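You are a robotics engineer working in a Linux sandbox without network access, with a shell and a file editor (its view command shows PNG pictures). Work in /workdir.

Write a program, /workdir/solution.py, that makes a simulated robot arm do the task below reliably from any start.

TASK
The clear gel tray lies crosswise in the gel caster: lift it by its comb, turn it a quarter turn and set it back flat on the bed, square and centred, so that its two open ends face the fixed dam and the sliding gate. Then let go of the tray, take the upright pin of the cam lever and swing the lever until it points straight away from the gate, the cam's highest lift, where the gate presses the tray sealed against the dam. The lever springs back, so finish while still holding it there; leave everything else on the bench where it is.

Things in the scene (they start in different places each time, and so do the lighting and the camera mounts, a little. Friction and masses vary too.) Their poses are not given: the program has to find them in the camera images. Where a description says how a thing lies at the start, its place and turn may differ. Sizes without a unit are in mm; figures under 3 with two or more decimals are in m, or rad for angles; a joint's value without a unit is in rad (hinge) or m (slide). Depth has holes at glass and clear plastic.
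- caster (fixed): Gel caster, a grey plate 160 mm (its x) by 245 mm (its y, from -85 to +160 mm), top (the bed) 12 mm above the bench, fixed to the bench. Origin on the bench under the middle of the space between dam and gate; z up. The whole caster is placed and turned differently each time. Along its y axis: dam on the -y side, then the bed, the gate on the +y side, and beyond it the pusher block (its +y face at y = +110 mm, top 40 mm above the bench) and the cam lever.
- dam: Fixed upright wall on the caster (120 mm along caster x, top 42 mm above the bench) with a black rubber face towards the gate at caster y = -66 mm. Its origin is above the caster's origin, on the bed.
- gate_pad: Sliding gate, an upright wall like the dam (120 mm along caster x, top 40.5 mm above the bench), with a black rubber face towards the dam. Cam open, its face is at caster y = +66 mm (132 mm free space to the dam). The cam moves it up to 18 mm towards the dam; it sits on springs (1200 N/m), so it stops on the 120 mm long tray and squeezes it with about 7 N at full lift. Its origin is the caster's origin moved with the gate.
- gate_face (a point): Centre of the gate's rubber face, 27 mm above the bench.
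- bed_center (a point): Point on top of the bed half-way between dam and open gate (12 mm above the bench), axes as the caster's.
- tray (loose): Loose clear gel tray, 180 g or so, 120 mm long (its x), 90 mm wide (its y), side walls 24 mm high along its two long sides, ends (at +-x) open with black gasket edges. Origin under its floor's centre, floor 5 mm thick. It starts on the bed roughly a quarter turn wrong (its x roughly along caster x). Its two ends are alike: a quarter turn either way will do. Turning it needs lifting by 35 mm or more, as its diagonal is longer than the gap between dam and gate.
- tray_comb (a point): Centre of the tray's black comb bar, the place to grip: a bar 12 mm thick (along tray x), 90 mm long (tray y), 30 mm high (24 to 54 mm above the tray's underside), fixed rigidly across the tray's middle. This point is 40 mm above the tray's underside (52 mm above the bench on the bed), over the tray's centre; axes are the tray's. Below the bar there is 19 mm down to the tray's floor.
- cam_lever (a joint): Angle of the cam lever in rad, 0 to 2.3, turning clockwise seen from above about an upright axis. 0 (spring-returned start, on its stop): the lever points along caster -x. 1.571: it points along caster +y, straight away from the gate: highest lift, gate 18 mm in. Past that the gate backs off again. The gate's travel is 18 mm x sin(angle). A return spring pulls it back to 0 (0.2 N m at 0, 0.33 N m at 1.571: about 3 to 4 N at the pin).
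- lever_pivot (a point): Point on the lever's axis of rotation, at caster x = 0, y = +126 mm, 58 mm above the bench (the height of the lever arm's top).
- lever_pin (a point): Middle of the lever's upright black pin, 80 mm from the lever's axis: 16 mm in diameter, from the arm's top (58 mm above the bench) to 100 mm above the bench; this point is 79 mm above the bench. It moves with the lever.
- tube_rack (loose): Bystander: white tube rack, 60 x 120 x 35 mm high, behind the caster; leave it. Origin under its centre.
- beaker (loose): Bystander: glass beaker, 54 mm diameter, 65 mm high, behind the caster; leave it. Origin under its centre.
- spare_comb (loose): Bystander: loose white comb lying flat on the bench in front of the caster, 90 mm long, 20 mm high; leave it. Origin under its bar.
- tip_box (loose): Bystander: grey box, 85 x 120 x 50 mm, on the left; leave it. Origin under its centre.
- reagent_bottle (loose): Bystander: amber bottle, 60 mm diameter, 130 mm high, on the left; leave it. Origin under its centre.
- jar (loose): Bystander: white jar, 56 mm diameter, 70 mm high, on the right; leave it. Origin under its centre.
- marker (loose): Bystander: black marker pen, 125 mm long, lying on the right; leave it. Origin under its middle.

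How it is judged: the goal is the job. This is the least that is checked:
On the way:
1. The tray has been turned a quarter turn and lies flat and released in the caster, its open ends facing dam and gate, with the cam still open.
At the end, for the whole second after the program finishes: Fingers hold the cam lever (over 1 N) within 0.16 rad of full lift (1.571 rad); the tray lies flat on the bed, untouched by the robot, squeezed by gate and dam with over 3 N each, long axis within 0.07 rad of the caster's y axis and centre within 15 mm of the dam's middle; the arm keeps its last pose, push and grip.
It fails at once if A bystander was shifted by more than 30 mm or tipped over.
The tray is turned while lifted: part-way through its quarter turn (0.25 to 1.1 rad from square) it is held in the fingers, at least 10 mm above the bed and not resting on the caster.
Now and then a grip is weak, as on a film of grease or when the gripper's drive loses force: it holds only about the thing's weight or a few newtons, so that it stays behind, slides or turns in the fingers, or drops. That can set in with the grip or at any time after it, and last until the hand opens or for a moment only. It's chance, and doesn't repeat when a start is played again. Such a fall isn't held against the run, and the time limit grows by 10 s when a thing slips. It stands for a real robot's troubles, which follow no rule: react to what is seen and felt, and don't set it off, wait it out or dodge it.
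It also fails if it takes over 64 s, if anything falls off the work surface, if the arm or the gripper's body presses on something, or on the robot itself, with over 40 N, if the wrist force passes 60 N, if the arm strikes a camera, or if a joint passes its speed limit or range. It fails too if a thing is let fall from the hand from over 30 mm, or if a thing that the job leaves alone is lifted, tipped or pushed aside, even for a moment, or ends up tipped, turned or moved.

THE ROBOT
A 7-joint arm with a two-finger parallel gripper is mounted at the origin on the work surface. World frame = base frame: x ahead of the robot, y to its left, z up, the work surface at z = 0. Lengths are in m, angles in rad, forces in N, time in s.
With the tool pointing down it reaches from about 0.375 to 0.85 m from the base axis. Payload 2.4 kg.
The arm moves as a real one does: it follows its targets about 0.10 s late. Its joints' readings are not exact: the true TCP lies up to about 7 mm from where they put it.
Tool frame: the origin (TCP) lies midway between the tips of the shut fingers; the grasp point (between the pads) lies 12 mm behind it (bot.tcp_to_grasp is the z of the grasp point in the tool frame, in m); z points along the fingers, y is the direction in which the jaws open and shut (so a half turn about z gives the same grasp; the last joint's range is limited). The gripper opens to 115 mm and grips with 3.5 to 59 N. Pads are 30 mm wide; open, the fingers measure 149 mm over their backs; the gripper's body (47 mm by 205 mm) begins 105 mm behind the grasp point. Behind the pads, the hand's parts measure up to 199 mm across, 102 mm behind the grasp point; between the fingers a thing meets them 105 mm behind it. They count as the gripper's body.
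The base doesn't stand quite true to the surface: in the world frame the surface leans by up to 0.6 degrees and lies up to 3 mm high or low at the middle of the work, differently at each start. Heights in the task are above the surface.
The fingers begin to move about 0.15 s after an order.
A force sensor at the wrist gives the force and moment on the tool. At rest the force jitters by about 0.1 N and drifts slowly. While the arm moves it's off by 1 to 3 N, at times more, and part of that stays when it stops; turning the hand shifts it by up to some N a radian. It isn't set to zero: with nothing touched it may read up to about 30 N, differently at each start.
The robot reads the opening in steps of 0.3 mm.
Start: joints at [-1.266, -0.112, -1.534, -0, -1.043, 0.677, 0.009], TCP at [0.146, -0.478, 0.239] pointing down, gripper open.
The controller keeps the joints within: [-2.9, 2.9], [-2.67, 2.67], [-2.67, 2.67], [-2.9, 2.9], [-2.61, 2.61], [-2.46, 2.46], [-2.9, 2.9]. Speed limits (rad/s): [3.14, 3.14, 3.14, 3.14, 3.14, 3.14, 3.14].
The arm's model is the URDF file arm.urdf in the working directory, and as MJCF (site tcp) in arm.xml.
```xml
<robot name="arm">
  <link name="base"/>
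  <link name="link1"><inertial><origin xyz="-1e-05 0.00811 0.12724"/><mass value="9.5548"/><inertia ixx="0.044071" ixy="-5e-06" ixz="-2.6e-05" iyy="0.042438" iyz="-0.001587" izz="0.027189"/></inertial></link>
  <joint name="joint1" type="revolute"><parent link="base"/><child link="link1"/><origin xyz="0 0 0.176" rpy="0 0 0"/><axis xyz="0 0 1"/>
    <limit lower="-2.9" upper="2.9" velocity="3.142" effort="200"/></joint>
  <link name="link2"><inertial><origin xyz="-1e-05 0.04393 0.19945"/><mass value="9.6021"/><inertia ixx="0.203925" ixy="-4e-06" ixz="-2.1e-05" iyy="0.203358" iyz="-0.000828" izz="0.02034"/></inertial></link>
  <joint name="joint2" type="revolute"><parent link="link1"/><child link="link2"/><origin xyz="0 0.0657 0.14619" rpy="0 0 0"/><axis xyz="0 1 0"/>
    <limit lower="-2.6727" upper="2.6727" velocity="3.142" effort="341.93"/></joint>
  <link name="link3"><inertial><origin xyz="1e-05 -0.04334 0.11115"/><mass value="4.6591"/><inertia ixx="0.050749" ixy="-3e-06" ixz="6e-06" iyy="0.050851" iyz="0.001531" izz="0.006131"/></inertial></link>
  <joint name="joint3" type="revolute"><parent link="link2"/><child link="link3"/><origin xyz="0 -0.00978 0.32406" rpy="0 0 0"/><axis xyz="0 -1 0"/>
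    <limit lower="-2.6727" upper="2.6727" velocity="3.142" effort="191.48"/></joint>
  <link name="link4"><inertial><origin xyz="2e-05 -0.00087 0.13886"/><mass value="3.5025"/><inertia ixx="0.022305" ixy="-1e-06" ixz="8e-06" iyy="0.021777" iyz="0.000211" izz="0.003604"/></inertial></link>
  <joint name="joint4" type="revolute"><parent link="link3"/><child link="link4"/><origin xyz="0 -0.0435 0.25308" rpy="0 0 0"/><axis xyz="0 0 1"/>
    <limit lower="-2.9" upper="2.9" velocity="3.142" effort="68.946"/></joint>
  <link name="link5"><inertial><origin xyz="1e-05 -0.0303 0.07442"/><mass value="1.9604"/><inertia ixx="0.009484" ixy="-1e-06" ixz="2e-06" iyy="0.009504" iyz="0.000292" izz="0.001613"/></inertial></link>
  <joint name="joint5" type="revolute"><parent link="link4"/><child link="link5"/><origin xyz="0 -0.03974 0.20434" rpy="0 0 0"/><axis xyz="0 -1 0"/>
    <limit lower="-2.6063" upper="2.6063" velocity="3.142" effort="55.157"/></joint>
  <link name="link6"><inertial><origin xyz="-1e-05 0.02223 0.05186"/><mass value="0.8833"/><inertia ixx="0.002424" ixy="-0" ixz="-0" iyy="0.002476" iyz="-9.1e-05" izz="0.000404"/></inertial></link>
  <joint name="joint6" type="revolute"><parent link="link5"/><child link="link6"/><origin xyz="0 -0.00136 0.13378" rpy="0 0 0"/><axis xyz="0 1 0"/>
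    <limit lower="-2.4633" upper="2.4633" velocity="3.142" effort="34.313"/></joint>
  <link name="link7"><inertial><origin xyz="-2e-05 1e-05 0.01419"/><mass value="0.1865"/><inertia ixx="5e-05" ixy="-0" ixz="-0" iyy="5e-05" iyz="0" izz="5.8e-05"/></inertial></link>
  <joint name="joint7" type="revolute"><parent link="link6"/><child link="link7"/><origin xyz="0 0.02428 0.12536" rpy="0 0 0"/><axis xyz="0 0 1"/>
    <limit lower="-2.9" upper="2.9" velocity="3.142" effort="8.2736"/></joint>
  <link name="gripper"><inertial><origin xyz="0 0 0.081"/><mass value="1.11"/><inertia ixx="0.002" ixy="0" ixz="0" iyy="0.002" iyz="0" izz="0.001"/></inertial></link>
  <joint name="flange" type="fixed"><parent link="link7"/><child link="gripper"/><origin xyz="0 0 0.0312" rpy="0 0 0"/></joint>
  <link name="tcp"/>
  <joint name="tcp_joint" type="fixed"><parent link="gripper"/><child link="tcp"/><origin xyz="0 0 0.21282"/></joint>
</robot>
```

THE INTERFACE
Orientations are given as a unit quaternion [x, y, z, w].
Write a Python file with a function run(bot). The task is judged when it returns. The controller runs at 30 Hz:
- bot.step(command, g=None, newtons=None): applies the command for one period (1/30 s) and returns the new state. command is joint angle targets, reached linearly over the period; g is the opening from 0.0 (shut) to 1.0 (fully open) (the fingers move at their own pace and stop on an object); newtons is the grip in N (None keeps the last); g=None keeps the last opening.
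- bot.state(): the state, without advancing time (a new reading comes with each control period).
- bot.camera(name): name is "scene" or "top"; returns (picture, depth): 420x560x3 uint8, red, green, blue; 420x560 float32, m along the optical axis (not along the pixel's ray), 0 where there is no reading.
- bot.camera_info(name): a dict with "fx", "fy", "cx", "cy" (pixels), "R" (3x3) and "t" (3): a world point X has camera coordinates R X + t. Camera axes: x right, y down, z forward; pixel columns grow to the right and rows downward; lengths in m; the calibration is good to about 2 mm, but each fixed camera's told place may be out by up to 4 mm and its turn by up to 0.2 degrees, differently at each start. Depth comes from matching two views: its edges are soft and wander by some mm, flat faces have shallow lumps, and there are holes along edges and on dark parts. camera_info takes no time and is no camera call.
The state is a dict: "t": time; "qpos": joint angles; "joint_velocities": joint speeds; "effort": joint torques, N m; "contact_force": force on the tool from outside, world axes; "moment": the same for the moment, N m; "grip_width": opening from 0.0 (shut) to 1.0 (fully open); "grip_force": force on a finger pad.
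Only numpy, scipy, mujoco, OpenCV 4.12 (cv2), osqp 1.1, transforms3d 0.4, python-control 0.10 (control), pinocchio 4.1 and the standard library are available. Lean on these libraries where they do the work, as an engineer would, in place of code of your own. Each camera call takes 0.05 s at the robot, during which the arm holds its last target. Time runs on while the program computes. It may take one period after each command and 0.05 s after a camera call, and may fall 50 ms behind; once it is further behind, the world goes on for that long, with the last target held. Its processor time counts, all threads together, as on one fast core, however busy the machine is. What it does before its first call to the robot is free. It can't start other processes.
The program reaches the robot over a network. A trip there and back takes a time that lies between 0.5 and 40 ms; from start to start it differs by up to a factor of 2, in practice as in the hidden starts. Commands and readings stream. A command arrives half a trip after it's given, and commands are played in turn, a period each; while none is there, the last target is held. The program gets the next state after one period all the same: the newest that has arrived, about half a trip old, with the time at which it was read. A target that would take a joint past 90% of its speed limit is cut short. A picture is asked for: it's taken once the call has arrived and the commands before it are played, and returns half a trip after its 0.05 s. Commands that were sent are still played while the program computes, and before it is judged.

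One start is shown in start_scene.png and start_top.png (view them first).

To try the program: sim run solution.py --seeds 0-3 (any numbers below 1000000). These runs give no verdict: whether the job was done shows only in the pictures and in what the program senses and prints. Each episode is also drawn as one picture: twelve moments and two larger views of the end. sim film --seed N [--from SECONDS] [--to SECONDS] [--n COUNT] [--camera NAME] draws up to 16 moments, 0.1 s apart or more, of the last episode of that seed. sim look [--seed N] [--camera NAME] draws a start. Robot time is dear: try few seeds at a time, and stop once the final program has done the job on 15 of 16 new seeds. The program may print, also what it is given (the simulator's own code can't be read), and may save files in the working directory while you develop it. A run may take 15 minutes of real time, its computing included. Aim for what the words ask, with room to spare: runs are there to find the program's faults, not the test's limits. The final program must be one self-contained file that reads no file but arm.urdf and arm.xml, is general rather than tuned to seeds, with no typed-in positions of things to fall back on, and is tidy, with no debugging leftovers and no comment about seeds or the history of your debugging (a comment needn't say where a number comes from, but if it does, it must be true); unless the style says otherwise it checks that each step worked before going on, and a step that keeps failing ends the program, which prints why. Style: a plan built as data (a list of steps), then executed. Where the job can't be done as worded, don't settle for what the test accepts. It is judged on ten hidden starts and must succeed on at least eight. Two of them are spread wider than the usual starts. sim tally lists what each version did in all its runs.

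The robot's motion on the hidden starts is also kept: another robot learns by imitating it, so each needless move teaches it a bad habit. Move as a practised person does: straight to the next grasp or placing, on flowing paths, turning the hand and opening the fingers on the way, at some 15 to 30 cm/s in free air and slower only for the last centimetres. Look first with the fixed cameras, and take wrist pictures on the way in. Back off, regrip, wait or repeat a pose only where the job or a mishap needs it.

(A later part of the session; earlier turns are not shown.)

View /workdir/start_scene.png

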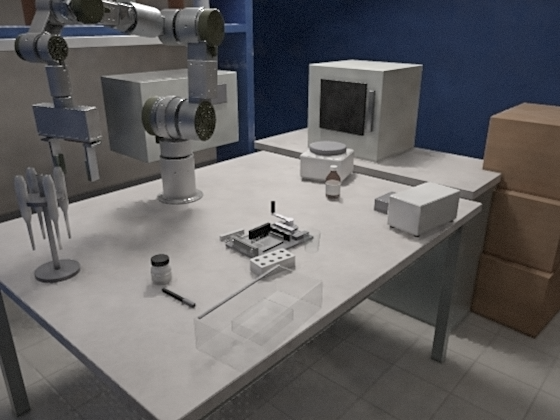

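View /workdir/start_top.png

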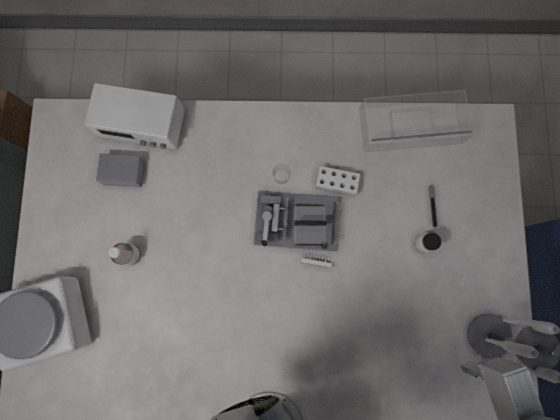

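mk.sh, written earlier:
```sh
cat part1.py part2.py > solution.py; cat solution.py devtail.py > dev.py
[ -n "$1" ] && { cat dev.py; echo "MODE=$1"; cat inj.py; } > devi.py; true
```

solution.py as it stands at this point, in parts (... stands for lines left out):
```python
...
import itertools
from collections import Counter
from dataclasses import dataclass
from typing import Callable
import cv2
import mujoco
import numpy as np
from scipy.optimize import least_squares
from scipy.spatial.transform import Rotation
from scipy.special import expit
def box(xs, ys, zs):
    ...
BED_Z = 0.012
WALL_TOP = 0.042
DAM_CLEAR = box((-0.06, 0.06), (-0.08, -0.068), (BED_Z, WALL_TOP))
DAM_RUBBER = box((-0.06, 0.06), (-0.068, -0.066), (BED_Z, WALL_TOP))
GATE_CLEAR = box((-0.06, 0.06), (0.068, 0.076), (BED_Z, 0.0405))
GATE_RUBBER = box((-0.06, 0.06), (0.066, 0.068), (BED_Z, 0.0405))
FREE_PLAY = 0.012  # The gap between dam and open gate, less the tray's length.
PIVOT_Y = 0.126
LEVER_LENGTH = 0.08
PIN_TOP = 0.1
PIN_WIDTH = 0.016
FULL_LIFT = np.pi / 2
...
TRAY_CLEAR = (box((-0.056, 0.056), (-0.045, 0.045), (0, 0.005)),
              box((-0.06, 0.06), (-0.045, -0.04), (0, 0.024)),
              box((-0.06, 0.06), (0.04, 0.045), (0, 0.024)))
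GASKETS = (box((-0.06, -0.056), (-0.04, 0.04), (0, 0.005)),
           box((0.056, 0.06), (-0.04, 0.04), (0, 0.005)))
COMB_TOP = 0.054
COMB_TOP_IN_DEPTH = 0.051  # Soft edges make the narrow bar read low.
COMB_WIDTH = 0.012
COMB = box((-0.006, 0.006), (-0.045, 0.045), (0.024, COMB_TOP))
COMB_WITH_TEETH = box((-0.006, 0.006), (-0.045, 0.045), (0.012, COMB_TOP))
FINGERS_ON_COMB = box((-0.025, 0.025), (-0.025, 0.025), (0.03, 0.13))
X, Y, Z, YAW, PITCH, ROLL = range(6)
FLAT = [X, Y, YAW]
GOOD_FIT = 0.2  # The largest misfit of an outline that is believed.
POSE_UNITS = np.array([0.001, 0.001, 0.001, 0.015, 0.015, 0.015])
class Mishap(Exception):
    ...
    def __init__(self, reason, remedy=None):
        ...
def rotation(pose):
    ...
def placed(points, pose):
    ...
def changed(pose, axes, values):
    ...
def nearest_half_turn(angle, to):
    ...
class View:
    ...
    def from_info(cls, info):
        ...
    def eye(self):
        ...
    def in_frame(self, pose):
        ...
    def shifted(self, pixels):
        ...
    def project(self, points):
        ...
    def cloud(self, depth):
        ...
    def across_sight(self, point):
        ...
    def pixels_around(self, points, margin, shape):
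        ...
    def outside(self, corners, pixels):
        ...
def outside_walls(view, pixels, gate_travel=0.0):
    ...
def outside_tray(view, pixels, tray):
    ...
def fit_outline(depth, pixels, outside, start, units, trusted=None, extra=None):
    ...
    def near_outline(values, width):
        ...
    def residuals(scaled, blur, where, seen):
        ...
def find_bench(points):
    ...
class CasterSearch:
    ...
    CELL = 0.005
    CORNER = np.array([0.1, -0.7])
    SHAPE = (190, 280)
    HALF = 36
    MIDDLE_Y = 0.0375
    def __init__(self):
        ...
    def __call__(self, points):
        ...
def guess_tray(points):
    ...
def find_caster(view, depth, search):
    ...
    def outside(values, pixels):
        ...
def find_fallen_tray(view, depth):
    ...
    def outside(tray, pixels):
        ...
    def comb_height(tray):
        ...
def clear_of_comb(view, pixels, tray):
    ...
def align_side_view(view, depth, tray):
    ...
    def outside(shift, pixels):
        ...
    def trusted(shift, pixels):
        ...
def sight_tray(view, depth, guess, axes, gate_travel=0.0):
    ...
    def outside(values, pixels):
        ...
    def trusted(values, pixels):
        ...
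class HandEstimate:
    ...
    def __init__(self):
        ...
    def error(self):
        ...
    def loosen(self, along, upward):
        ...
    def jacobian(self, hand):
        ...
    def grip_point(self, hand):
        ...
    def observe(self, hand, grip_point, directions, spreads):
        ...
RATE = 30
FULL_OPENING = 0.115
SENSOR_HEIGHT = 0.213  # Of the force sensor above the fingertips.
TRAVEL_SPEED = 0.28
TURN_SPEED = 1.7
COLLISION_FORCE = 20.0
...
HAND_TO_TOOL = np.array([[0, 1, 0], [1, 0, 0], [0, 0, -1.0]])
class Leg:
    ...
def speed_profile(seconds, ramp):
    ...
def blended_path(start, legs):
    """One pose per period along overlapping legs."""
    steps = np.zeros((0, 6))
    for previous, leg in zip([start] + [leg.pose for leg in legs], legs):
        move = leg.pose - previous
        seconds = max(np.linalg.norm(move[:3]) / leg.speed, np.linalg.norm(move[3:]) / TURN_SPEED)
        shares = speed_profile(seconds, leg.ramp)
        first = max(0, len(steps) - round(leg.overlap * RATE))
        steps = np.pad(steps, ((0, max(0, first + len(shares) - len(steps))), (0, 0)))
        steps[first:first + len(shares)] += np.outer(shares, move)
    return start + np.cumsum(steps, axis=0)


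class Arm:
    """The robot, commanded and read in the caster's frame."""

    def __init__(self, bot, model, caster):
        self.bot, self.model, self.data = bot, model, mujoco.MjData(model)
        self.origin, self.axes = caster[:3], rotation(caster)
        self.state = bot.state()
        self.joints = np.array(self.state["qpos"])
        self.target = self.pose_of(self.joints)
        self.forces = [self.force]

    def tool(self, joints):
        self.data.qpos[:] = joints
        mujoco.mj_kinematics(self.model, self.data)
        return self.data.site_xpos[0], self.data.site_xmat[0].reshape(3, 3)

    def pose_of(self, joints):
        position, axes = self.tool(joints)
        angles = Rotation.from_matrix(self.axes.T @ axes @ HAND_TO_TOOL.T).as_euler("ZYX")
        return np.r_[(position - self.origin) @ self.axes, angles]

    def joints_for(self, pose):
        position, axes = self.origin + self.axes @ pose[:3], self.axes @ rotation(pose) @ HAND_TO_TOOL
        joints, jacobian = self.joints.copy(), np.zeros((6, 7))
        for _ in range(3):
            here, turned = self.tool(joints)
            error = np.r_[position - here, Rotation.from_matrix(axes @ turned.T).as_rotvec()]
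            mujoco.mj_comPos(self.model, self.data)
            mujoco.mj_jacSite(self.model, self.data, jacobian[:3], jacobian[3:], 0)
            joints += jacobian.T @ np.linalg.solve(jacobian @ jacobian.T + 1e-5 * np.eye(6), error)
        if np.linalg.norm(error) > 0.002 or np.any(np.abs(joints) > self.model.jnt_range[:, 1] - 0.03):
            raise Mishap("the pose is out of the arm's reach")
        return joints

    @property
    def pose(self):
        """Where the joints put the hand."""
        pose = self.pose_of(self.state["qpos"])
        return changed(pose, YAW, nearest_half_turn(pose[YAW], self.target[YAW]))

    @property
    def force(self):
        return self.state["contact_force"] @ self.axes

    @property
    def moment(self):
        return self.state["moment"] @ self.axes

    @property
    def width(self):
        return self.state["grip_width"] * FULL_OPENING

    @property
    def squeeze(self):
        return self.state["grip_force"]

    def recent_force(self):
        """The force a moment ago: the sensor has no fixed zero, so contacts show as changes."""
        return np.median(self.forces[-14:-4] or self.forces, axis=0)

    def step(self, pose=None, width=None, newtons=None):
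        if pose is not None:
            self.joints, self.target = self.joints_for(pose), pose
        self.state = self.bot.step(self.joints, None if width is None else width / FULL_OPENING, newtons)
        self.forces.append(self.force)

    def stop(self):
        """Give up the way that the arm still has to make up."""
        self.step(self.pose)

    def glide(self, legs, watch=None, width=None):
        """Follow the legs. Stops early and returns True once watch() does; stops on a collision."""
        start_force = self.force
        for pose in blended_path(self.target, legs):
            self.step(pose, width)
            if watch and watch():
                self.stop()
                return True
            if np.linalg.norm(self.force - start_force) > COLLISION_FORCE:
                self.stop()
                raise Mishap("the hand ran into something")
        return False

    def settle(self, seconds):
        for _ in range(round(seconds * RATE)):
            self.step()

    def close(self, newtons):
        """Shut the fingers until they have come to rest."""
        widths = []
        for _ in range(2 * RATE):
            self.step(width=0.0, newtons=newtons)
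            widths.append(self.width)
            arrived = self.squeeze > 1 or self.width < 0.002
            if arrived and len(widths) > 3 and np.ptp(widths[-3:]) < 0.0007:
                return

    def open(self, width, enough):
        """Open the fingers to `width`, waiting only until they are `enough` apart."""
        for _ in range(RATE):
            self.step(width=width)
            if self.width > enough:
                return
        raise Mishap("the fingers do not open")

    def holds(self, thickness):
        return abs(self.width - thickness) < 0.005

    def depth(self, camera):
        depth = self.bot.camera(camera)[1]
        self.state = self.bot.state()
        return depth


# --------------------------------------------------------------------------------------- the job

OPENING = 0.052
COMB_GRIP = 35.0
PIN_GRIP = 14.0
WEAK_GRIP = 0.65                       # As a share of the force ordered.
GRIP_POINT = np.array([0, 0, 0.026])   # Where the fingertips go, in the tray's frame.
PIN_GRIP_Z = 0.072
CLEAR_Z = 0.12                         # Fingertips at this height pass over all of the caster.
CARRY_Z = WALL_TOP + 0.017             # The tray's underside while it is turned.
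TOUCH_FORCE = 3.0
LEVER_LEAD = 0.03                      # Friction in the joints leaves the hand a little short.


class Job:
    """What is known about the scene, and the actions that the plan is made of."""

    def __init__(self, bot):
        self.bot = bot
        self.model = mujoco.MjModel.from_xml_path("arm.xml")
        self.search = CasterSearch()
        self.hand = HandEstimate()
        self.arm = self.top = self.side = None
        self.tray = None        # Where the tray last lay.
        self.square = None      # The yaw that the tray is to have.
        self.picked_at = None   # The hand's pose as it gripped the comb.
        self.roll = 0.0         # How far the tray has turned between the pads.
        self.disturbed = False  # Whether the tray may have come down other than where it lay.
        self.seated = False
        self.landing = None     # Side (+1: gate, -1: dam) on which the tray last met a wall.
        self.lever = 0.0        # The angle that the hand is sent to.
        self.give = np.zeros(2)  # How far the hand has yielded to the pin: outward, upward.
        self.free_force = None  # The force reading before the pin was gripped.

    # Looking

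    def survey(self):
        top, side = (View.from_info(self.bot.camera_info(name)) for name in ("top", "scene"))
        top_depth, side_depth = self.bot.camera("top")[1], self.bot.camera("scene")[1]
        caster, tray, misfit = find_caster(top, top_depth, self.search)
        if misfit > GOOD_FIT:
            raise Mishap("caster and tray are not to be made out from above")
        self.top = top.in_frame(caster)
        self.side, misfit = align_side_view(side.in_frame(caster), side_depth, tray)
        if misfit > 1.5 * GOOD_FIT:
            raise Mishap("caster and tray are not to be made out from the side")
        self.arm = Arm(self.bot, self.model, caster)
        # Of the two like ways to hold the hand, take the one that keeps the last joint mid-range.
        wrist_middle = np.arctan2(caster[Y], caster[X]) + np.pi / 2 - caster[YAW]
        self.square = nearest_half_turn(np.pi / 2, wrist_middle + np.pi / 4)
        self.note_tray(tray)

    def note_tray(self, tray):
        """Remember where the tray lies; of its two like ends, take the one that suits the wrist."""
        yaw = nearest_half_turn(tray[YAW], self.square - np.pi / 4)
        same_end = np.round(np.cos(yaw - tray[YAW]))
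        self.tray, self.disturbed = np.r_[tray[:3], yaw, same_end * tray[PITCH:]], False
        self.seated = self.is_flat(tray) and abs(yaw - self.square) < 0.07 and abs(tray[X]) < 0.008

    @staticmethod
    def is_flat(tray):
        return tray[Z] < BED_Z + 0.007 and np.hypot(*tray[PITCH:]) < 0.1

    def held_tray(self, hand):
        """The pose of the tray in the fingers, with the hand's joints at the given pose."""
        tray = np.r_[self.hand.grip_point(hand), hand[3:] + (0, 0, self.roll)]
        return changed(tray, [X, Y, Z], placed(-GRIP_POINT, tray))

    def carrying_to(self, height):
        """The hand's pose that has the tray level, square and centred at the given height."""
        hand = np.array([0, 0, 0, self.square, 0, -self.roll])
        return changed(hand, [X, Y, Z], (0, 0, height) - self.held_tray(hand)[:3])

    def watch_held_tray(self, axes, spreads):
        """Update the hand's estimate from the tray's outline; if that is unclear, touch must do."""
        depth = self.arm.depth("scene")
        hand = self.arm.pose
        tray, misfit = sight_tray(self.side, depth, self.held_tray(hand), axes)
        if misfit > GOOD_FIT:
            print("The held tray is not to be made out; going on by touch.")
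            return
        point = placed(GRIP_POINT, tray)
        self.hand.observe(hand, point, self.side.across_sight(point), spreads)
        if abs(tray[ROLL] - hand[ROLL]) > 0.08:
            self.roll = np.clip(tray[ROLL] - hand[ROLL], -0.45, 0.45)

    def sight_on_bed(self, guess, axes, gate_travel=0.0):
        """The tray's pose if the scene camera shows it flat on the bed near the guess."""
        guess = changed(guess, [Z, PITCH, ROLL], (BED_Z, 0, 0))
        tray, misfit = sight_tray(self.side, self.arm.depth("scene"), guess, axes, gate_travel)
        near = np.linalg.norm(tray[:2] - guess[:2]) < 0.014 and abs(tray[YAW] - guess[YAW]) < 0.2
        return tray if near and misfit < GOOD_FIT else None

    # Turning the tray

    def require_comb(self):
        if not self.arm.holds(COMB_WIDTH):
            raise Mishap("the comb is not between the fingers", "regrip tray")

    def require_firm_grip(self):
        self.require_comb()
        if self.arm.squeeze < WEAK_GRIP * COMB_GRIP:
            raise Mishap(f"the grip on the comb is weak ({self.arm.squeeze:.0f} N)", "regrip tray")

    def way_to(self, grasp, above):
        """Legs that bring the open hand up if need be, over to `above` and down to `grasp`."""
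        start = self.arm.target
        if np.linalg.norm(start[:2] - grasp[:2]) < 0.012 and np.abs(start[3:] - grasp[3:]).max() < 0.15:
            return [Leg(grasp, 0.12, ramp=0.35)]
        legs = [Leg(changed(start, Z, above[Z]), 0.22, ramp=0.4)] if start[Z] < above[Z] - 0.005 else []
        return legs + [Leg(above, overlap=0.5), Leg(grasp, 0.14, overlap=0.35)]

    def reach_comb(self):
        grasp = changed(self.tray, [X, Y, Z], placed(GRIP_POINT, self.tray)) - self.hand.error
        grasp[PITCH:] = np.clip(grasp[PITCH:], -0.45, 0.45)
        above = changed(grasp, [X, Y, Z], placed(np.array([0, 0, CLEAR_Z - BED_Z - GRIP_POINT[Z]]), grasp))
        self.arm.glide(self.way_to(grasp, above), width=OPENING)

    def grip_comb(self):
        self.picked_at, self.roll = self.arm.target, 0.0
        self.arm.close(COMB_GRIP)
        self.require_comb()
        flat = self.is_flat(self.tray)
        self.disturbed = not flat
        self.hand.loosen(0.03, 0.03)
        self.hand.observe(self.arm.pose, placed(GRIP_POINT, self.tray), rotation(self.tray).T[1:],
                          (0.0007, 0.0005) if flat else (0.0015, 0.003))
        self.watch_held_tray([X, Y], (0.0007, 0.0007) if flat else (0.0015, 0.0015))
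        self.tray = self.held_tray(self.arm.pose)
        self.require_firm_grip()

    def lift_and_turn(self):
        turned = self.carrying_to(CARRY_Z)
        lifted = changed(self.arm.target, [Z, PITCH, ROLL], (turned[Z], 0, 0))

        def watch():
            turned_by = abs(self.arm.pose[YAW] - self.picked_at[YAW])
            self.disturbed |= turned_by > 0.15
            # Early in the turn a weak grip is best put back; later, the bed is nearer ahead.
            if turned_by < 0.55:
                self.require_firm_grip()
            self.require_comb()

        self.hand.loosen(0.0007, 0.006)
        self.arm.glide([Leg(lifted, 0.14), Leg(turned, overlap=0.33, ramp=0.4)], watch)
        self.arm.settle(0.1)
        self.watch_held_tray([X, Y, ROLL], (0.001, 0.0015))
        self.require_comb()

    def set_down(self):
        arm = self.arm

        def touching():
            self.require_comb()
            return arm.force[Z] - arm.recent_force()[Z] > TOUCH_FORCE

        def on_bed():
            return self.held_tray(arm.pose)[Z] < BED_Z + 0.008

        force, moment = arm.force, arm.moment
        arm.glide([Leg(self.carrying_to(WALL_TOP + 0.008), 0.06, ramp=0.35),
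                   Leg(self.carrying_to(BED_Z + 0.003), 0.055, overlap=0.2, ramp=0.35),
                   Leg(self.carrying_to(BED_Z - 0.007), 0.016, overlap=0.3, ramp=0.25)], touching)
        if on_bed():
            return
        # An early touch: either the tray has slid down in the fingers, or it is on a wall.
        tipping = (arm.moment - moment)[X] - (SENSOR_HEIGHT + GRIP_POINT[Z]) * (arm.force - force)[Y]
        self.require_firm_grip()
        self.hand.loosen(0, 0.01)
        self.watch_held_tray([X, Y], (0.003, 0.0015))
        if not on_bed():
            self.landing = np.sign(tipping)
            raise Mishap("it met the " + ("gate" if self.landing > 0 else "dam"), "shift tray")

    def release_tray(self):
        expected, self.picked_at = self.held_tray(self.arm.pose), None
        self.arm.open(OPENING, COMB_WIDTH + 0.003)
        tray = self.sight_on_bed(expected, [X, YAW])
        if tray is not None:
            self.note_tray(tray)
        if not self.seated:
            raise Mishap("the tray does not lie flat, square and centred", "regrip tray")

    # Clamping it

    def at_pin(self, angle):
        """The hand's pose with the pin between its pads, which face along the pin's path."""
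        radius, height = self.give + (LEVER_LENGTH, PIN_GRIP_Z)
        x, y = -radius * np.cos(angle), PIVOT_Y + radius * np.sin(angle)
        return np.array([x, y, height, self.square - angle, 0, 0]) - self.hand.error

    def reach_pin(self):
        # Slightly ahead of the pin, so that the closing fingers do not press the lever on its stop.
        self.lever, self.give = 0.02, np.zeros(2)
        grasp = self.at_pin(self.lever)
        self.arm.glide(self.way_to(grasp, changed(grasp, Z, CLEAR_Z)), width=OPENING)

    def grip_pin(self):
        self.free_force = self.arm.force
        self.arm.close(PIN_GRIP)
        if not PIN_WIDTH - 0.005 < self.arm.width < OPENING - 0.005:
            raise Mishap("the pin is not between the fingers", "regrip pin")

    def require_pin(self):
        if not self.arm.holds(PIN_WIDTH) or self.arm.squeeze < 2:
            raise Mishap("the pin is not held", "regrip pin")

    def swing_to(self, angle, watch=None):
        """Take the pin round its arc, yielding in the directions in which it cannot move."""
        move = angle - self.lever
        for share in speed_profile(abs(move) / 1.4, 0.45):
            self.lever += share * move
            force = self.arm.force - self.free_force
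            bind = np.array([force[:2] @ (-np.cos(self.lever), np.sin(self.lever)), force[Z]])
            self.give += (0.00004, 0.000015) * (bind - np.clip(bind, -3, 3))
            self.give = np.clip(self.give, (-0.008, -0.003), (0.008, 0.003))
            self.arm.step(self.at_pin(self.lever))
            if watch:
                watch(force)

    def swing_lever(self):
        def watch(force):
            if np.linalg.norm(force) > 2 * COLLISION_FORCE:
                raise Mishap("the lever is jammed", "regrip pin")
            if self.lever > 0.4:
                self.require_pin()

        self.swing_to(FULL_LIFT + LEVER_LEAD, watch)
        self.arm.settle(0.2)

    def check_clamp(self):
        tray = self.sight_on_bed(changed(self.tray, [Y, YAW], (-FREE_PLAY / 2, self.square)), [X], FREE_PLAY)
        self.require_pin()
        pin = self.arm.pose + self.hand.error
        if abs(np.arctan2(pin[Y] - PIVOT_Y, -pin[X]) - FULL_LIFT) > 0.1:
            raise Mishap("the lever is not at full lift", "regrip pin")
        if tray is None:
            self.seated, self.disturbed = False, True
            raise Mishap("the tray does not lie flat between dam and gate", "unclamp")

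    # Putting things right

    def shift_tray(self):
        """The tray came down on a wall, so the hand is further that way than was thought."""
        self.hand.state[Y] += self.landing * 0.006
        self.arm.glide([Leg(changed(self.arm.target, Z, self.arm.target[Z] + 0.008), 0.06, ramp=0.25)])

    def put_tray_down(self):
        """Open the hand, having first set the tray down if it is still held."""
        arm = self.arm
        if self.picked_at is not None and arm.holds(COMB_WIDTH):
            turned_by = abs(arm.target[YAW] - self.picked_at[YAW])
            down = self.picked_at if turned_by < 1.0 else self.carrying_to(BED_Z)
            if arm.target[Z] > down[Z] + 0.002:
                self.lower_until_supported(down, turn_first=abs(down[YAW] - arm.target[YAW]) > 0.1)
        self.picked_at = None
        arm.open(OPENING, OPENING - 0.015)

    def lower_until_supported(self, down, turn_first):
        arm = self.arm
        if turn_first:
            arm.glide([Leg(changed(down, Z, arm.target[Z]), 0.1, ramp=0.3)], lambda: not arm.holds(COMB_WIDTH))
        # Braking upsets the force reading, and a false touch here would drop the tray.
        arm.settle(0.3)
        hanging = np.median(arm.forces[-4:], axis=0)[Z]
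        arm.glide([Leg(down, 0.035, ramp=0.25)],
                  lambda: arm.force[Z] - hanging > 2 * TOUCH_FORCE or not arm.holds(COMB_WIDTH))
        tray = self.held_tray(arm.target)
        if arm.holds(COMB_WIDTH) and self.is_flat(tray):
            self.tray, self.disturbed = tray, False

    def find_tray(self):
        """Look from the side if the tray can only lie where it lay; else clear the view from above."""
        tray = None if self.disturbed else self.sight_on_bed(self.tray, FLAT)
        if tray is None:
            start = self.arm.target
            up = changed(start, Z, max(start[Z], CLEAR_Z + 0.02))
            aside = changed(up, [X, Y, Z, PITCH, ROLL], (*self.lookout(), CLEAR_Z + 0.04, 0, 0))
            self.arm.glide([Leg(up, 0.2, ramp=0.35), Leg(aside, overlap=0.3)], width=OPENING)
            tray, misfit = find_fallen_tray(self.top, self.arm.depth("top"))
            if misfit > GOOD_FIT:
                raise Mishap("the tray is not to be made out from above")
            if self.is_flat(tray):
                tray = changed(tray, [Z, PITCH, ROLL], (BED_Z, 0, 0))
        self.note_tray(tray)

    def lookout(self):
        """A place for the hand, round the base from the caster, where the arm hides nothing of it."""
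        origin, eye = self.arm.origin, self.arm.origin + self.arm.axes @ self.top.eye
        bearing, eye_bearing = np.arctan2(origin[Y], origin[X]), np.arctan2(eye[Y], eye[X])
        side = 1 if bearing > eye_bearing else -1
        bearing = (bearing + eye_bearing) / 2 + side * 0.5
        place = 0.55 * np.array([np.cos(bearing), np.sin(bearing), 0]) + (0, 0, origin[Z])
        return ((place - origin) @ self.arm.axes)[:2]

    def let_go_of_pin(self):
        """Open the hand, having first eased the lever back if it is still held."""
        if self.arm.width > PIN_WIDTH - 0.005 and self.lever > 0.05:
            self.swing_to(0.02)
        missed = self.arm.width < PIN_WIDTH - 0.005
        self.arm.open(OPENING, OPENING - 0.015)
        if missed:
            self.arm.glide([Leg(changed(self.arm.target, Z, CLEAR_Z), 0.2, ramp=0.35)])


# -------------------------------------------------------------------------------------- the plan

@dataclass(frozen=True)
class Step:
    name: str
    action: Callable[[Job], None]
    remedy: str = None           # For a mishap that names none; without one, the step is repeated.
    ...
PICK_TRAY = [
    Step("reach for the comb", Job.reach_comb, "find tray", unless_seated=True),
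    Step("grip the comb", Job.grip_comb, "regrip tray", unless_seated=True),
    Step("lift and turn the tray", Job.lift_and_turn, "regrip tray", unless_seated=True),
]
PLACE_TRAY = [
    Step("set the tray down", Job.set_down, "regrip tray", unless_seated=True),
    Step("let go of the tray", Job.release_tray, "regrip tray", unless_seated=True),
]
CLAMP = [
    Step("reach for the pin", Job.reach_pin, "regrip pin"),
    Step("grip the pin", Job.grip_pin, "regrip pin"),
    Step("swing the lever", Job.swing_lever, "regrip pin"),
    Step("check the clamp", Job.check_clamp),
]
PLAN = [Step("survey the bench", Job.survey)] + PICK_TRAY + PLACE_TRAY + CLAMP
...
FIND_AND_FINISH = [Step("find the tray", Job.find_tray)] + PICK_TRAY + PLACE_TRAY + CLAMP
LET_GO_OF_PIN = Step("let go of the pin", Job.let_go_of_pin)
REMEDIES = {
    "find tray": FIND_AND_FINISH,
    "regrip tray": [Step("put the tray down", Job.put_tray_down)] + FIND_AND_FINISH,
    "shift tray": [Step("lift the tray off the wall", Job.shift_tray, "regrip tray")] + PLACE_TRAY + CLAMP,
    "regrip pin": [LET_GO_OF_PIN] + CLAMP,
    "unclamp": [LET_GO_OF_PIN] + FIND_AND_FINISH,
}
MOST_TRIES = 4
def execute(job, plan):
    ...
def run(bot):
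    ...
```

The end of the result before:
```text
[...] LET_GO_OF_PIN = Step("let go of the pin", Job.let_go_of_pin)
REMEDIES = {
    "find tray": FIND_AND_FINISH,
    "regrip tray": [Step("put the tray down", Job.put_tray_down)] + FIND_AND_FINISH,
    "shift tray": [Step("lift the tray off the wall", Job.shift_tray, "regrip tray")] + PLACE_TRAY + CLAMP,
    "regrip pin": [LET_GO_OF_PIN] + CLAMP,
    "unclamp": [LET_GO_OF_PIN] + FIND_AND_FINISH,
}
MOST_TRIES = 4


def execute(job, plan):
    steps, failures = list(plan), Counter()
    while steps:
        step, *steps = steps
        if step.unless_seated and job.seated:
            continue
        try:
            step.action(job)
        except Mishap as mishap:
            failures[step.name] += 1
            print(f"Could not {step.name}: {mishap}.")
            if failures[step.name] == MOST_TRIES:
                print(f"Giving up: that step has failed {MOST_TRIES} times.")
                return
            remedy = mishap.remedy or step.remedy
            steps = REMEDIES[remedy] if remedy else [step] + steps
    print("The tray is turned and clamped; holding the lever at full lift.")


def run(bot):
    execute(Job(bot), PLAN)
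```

```bash
cd /workdir; python - <<'E'
s=open('part2.py').read()
def rep(a,b):
    global s
    assert a in s,a
    s=s.replace(a,b)
rep('''        def touching():
            self.require_comb()
            return arm.force[Z] - arm.recent_force()[Z] > TOUCH_FORCE
''','''        def touched_or_lost():
            return arm.force[Z] - arm.recent_force()[Z] > TOUCH_FORCE or not arm.holds(COMB_WIDTH)
''')
rep('''ramp=0.25)], touching)
''','''ramp=0.25)], touched_or_lost)
        self.require_comb()
''')
rep("    remedy: str = None           #","    remedy: str = \"\"             #")
rep("        self.give = np.zeros(2)  # How far","        self.give = None        # How far")
open('part2.py','w').write(s)
E
sh mk.sh; md5sum solution.py
cat > ends.py <<'E'
import cv2,sys,glob,numpy as np,os
T=[]
for s in range(int(sys.argv[1]),int(sys.argv[2])+1):
    im=cv2.imread(max(glob.glob(f'pics/film_*_{s}.png'),key=os.path.getmtime))[675:]
    a=np.hstack([cv2.resize(im[140:320,240:460],None,fx=2,fy=2,interpolation=2),cv2.resize(im[160:310,780:1010],(552,360),interpolation=2)])
    cv2.putText(a,str(s),(5,25),0,.8,(0,0,255),2);T.append(cv2.convertScaleAbs(a,alpha=1.2))
cv2.imwrite('v.png',np.vstack([np.hstack(T[i:i+2]) for i in range(0,len(T),2)]))
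E
sim run solution.py --seeds 1000-1007 | grep -v drawn; python ends.py 1000 1007
```

View /workdir/v.png

```text
54bb0b8c62930c7d2afddca86f624d75  solution.py
seed 1000: ran (13.77 s, 0.3 s of it while the program computed)
  peaks (forces smoothed over 0.04 s; joint_speed as a share of its limit): {'wrist_N': 11.94, 'joint_speed': 0.54}
  printed:
    The tray is turned and clamped; holding the lever at full lift.
seed 1001: ran (14.97 s, 0.28 s of it while the program computed)
  peaks (forces smoothed over 0.04 s; joint_speed as a share of its limit): {'wrist_N': 14.13, 'joint_speed': 0.55}
  printed:
    Could not lift and turn the tray: the grip on the comb is weak (18 N).
    The tray is turned and clamped; holding the lever at full lift.
seed 1002: ran (13.57 s, 0.32 s of it while the program computed)
  peaks (forces smoothed over 0.04 s; joint_speed as a share of its limit): {'wrist_N': 14.53, 'joint_speed': 0.54}
  printed:
    The tray is turned and clamped; holding the lever at full lift.
seed 1003: ran (13.08 s, 0.29 s of it while the program computed)
  peaks (forces smoothed over 0.04 s; joint_speed as a share of its limit): {'wrist_N': 12.33, 'joint_speed': 0.55}
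  printed:
    The tray is turned and clamped; holding the lever at full lift.
seed 1004: ran (13.06 s, 0.3 s of it while the program computed)
  peaks (forces smoothed over 0.04 s; joint_speed as a share of its limit): {'wrist_N': 15.41, 'joint_speed': 0.55}
  printed:
    The tray is turned and clamped; holding the lever at full lift.
seed 1005: ran (13.35 s, 0.29 s of it while the program computed)
  peaks (forces smoothed over 0.04 s; joint_speed as a share of its limit): {'wrist_N': 15.08, 'joint_speed': 0.54}
  printed:
    The tray is turned and clamped; holding the lever at full lift.
seed 1006: ran (13.17 s, 0.28 s of it while the program computed)
  peaks (forces smoothed over 0.04 s; joint_speed as a share of its limit): {'wrist_N': 13.77, 'joint_speed': 0.53}
  printed:
    The tray is turned and clamped; holding the lever at full lift.
seed 1007: ran (13.48 s, 0.29 s of it while the program computed)
  peaks (forces smoothed over 0.04 s; joint_speed as a share of its limit): {'wrist_N': 13.81, 'joint_speed': 0.54}
  printed:
    The tray is turned and clamped; holding the lever at full lift.
8 run
```

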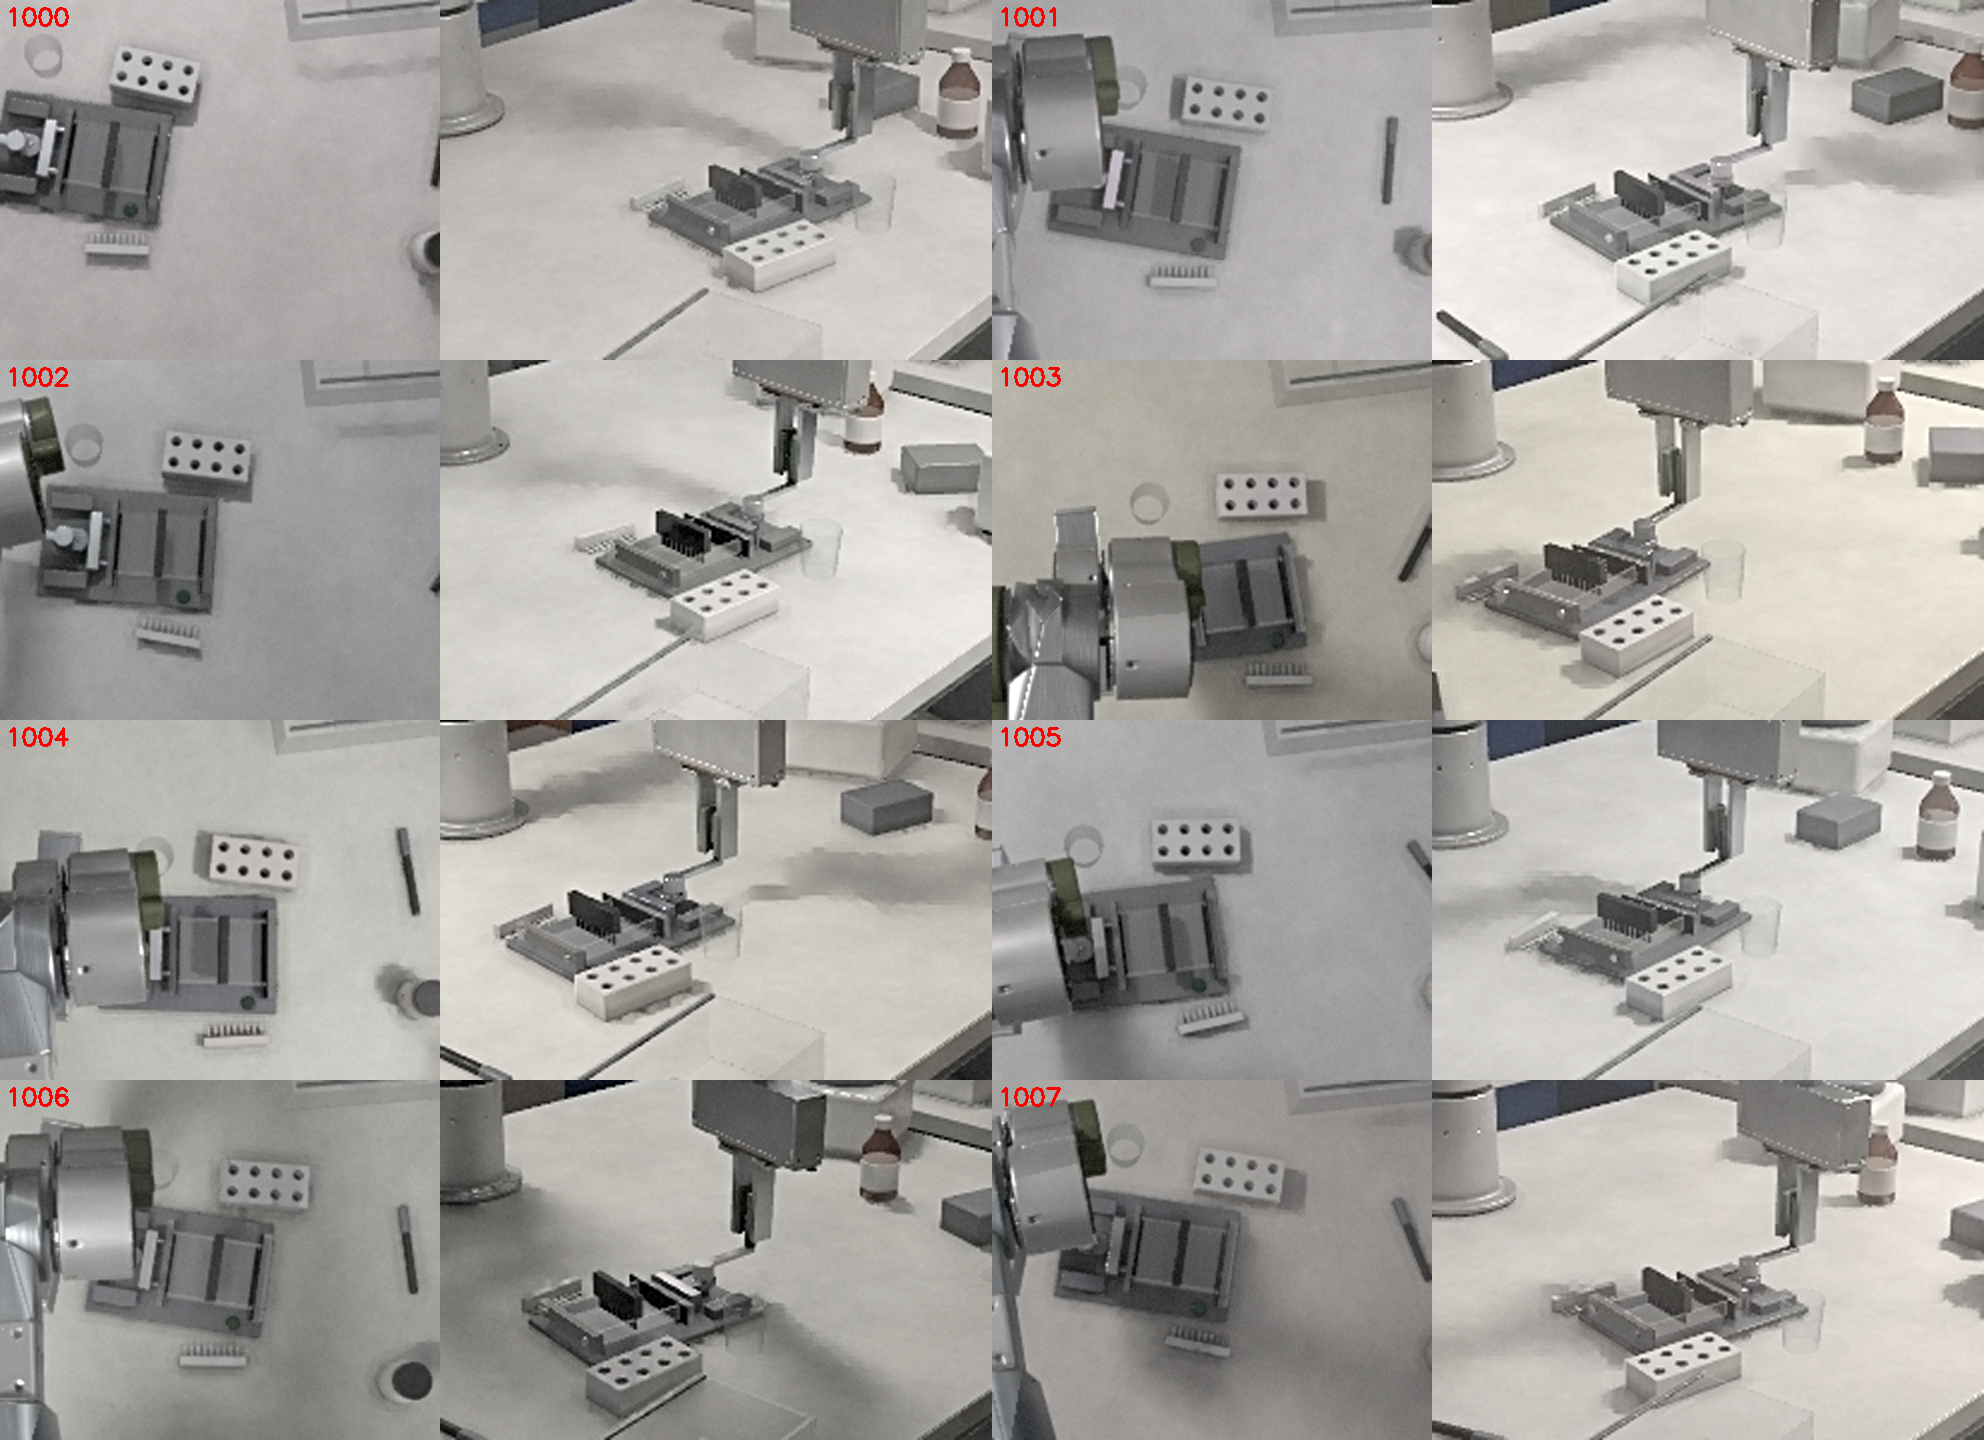

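```bash
cd /workdir; sim run solution.py --seeds 1008-1015 | grep -v drawn; python ends.py 1008 1015; md5sum solution.py; sim tally | tail -15; sim film --seed 1001 --from 4.0 --to 8.5 --n 16
```

View /workdir/v.png

```text
seed 1008: ran (13.68 s, 0.29 s of it while the program computed)
  peaks (forces smoothed over 0.04 s; joint_speed as a share of its limit): {'wrist_N': 12.83, 'joint_speed': 0.54}
  printed:
    The tray is turned and clamped; holding the lever at full lift.
seed 1009: ran (13.49 s, 0.31 s of it while the program computed)
  peaks (forces smoothed over 0.04 s; joint_speed as a share of its limit): {'wrist_N': 13.89, 'joint_speed': 0.54}
  printed:
    The tray is turned and clamped; holding the lever at full lift.
seed 1010: ran (13.77 s, 0.31 s of it while the program computed)
  peaks (forces smoothed over 0.04 s; joint_speed as a share of its limit): {'wrist_N': 12.82, 'joint_speed': 0.55}
  printed:
    The tray is turned and clamped; holding the lever at full lift.
seed 1011: ran (13.36 s, 0.3 s of it while the program computed)
  peaks (forces smoothed over 0.04 s; joint_speed as a share of its limit): {'wrist_N': 13.15, 'joint_speed': 0.53}
  printed:
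    The tray is turned and clamped; holding the lever at full lift.
seed 1012: ran (13.35 s, 0.29 s of it while the program computed)
  peaks (forces smoothed over 0.04 s; joint_speed as a share of its limit): {'wrist_N': 12.93, 'joint_speed': 0.54}
  printed:
    The tray is turned and clamped; holding the lever at full lift.
seed 1013: ran (13.69 s, 0.32 s of it while the program computed)
  peaks (forces smoothed over 0.04 s; joint_speed as a share of its limit): {'wrist_N': 12.18, 'joint_speed': 0.54}
  printed:
    The tray is turned and clamped; holding the lever at full lift.
seed 1014: ran (14.03 s, 0.34 s of it while the program computed)
  peaks (forces smoothed over 0.04 s; joint_speed as a share of its limit): {'wrist_N': 12.28, 'joint_speed': 0.54}
  printed:
    The tray is turned and clamped; holding the lever at full lift.
seed 1015: ran (13.27 s, 0.28 s of it while the program computed)
  peaks (forces smoothed over 0.04 s; joint_speed as a share of its limit): {'wrist_N': 15.52, 'joint_speed': 0.53}
  printed:
    The tray is turned and clamped; holding the lever at full lift.
8 run
54bb0b8c62930c7d2afddca86f624d75  solution.py
version 1, grab.py: 8 runs, on seeds 0-7; peak wrist force 1 N, highest fall 0 mm, largest shift of a thing to be left alone 0 mm
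version 2, exp1.py: 3 runs, on seeds 0-2; peak wrist force 10 N, highest fall 0 mm, largest shift of a thing to be left alone 0 mm
version 3, dev.py: 3 runs, on seeds 0-2; peak wrist force 25 N, highest fall 0 mm, largest shift of a thing to be left alone 0 mm
version 4, devi.py: 2 runs, on seeds 3-4; peak wrist force 16 N, highest fall 25 mm, largest shift of a thing to be left alone 0 mm
version 5, devi.py: 1 runs, on seeds 5; peak wrist force 16 N, highest fall 0 mm, largest shift of a thing to be left alone 0 mm
version 6, devi.py: 1 runs, on seeds 6; peak wrist force 15 N, highest fall 0 mm, largest shift of a thing to be left alone 0 mm
version 7, dev.py: 8 runs, on seeds 10-17; peak wrist force 15 N, highest fall 0 mm, largest shift of a thing to be left alone 0 mm
version 8, devi.py: 1 runs, on seeds 20; peak wrist force 17 N, highest fall 0 mm, largest shift of a thing to be left alone 0 mm
version 9, devi.py: 1 runs, on seeds 21; peak wrist force 15 N, highest fall 0 mm, largest shift of a thing to be left alone 0 mm
version 10, solution.py as it stands: 16 runs, on seeds 1000-1015; peak wrist force 16 N, highest fall 0 mm, largest shift of a thing to be left alone 0 mm
picture: /workdir/pics/part_0_1001.png
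```

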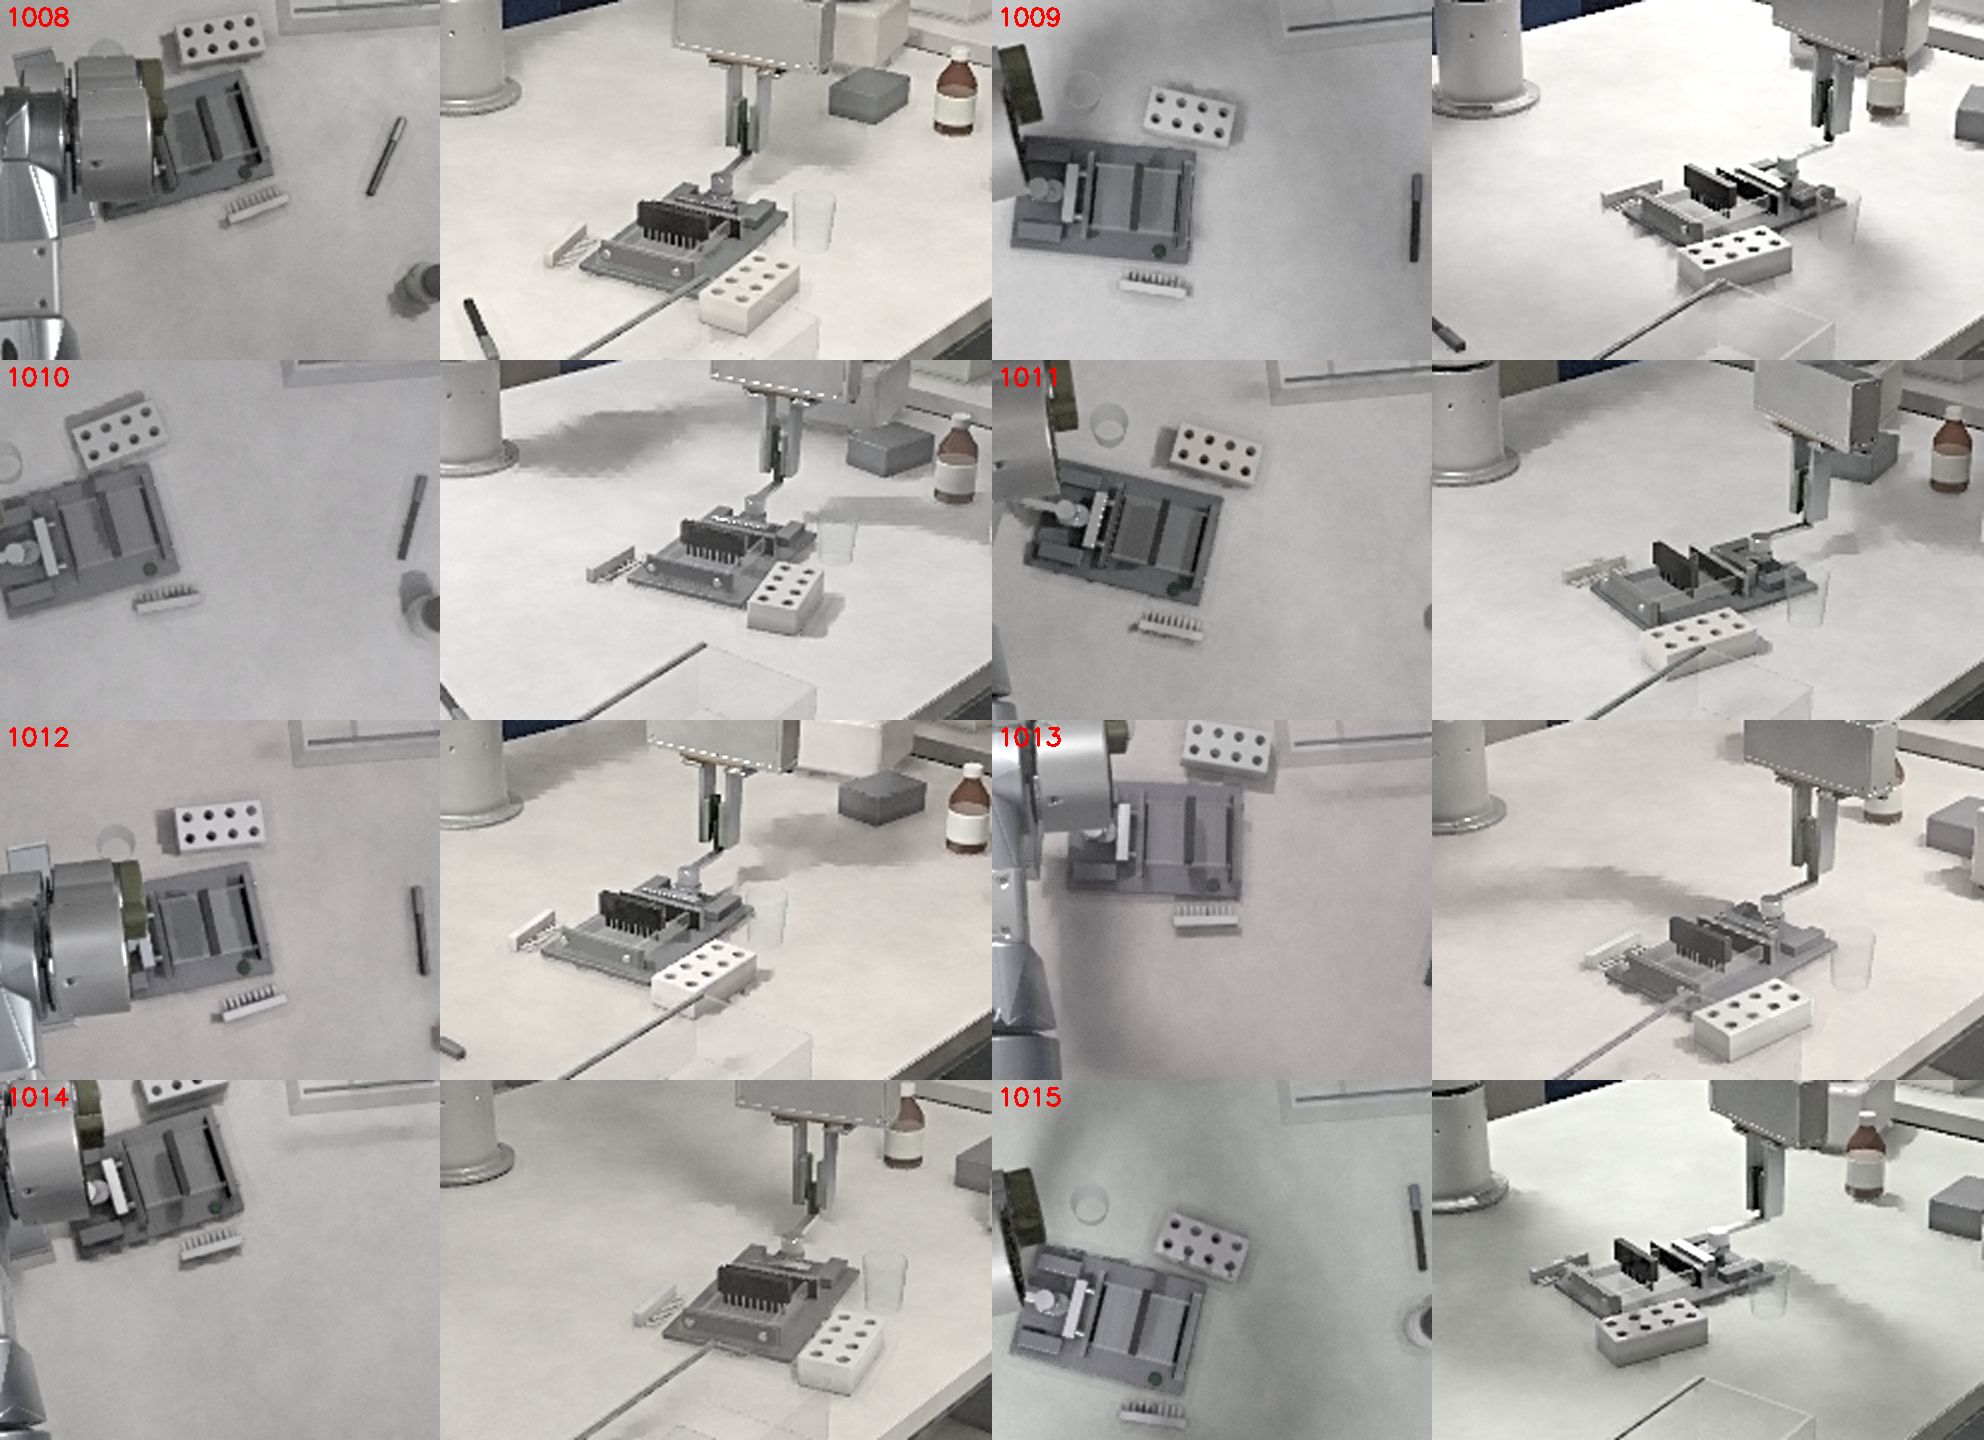

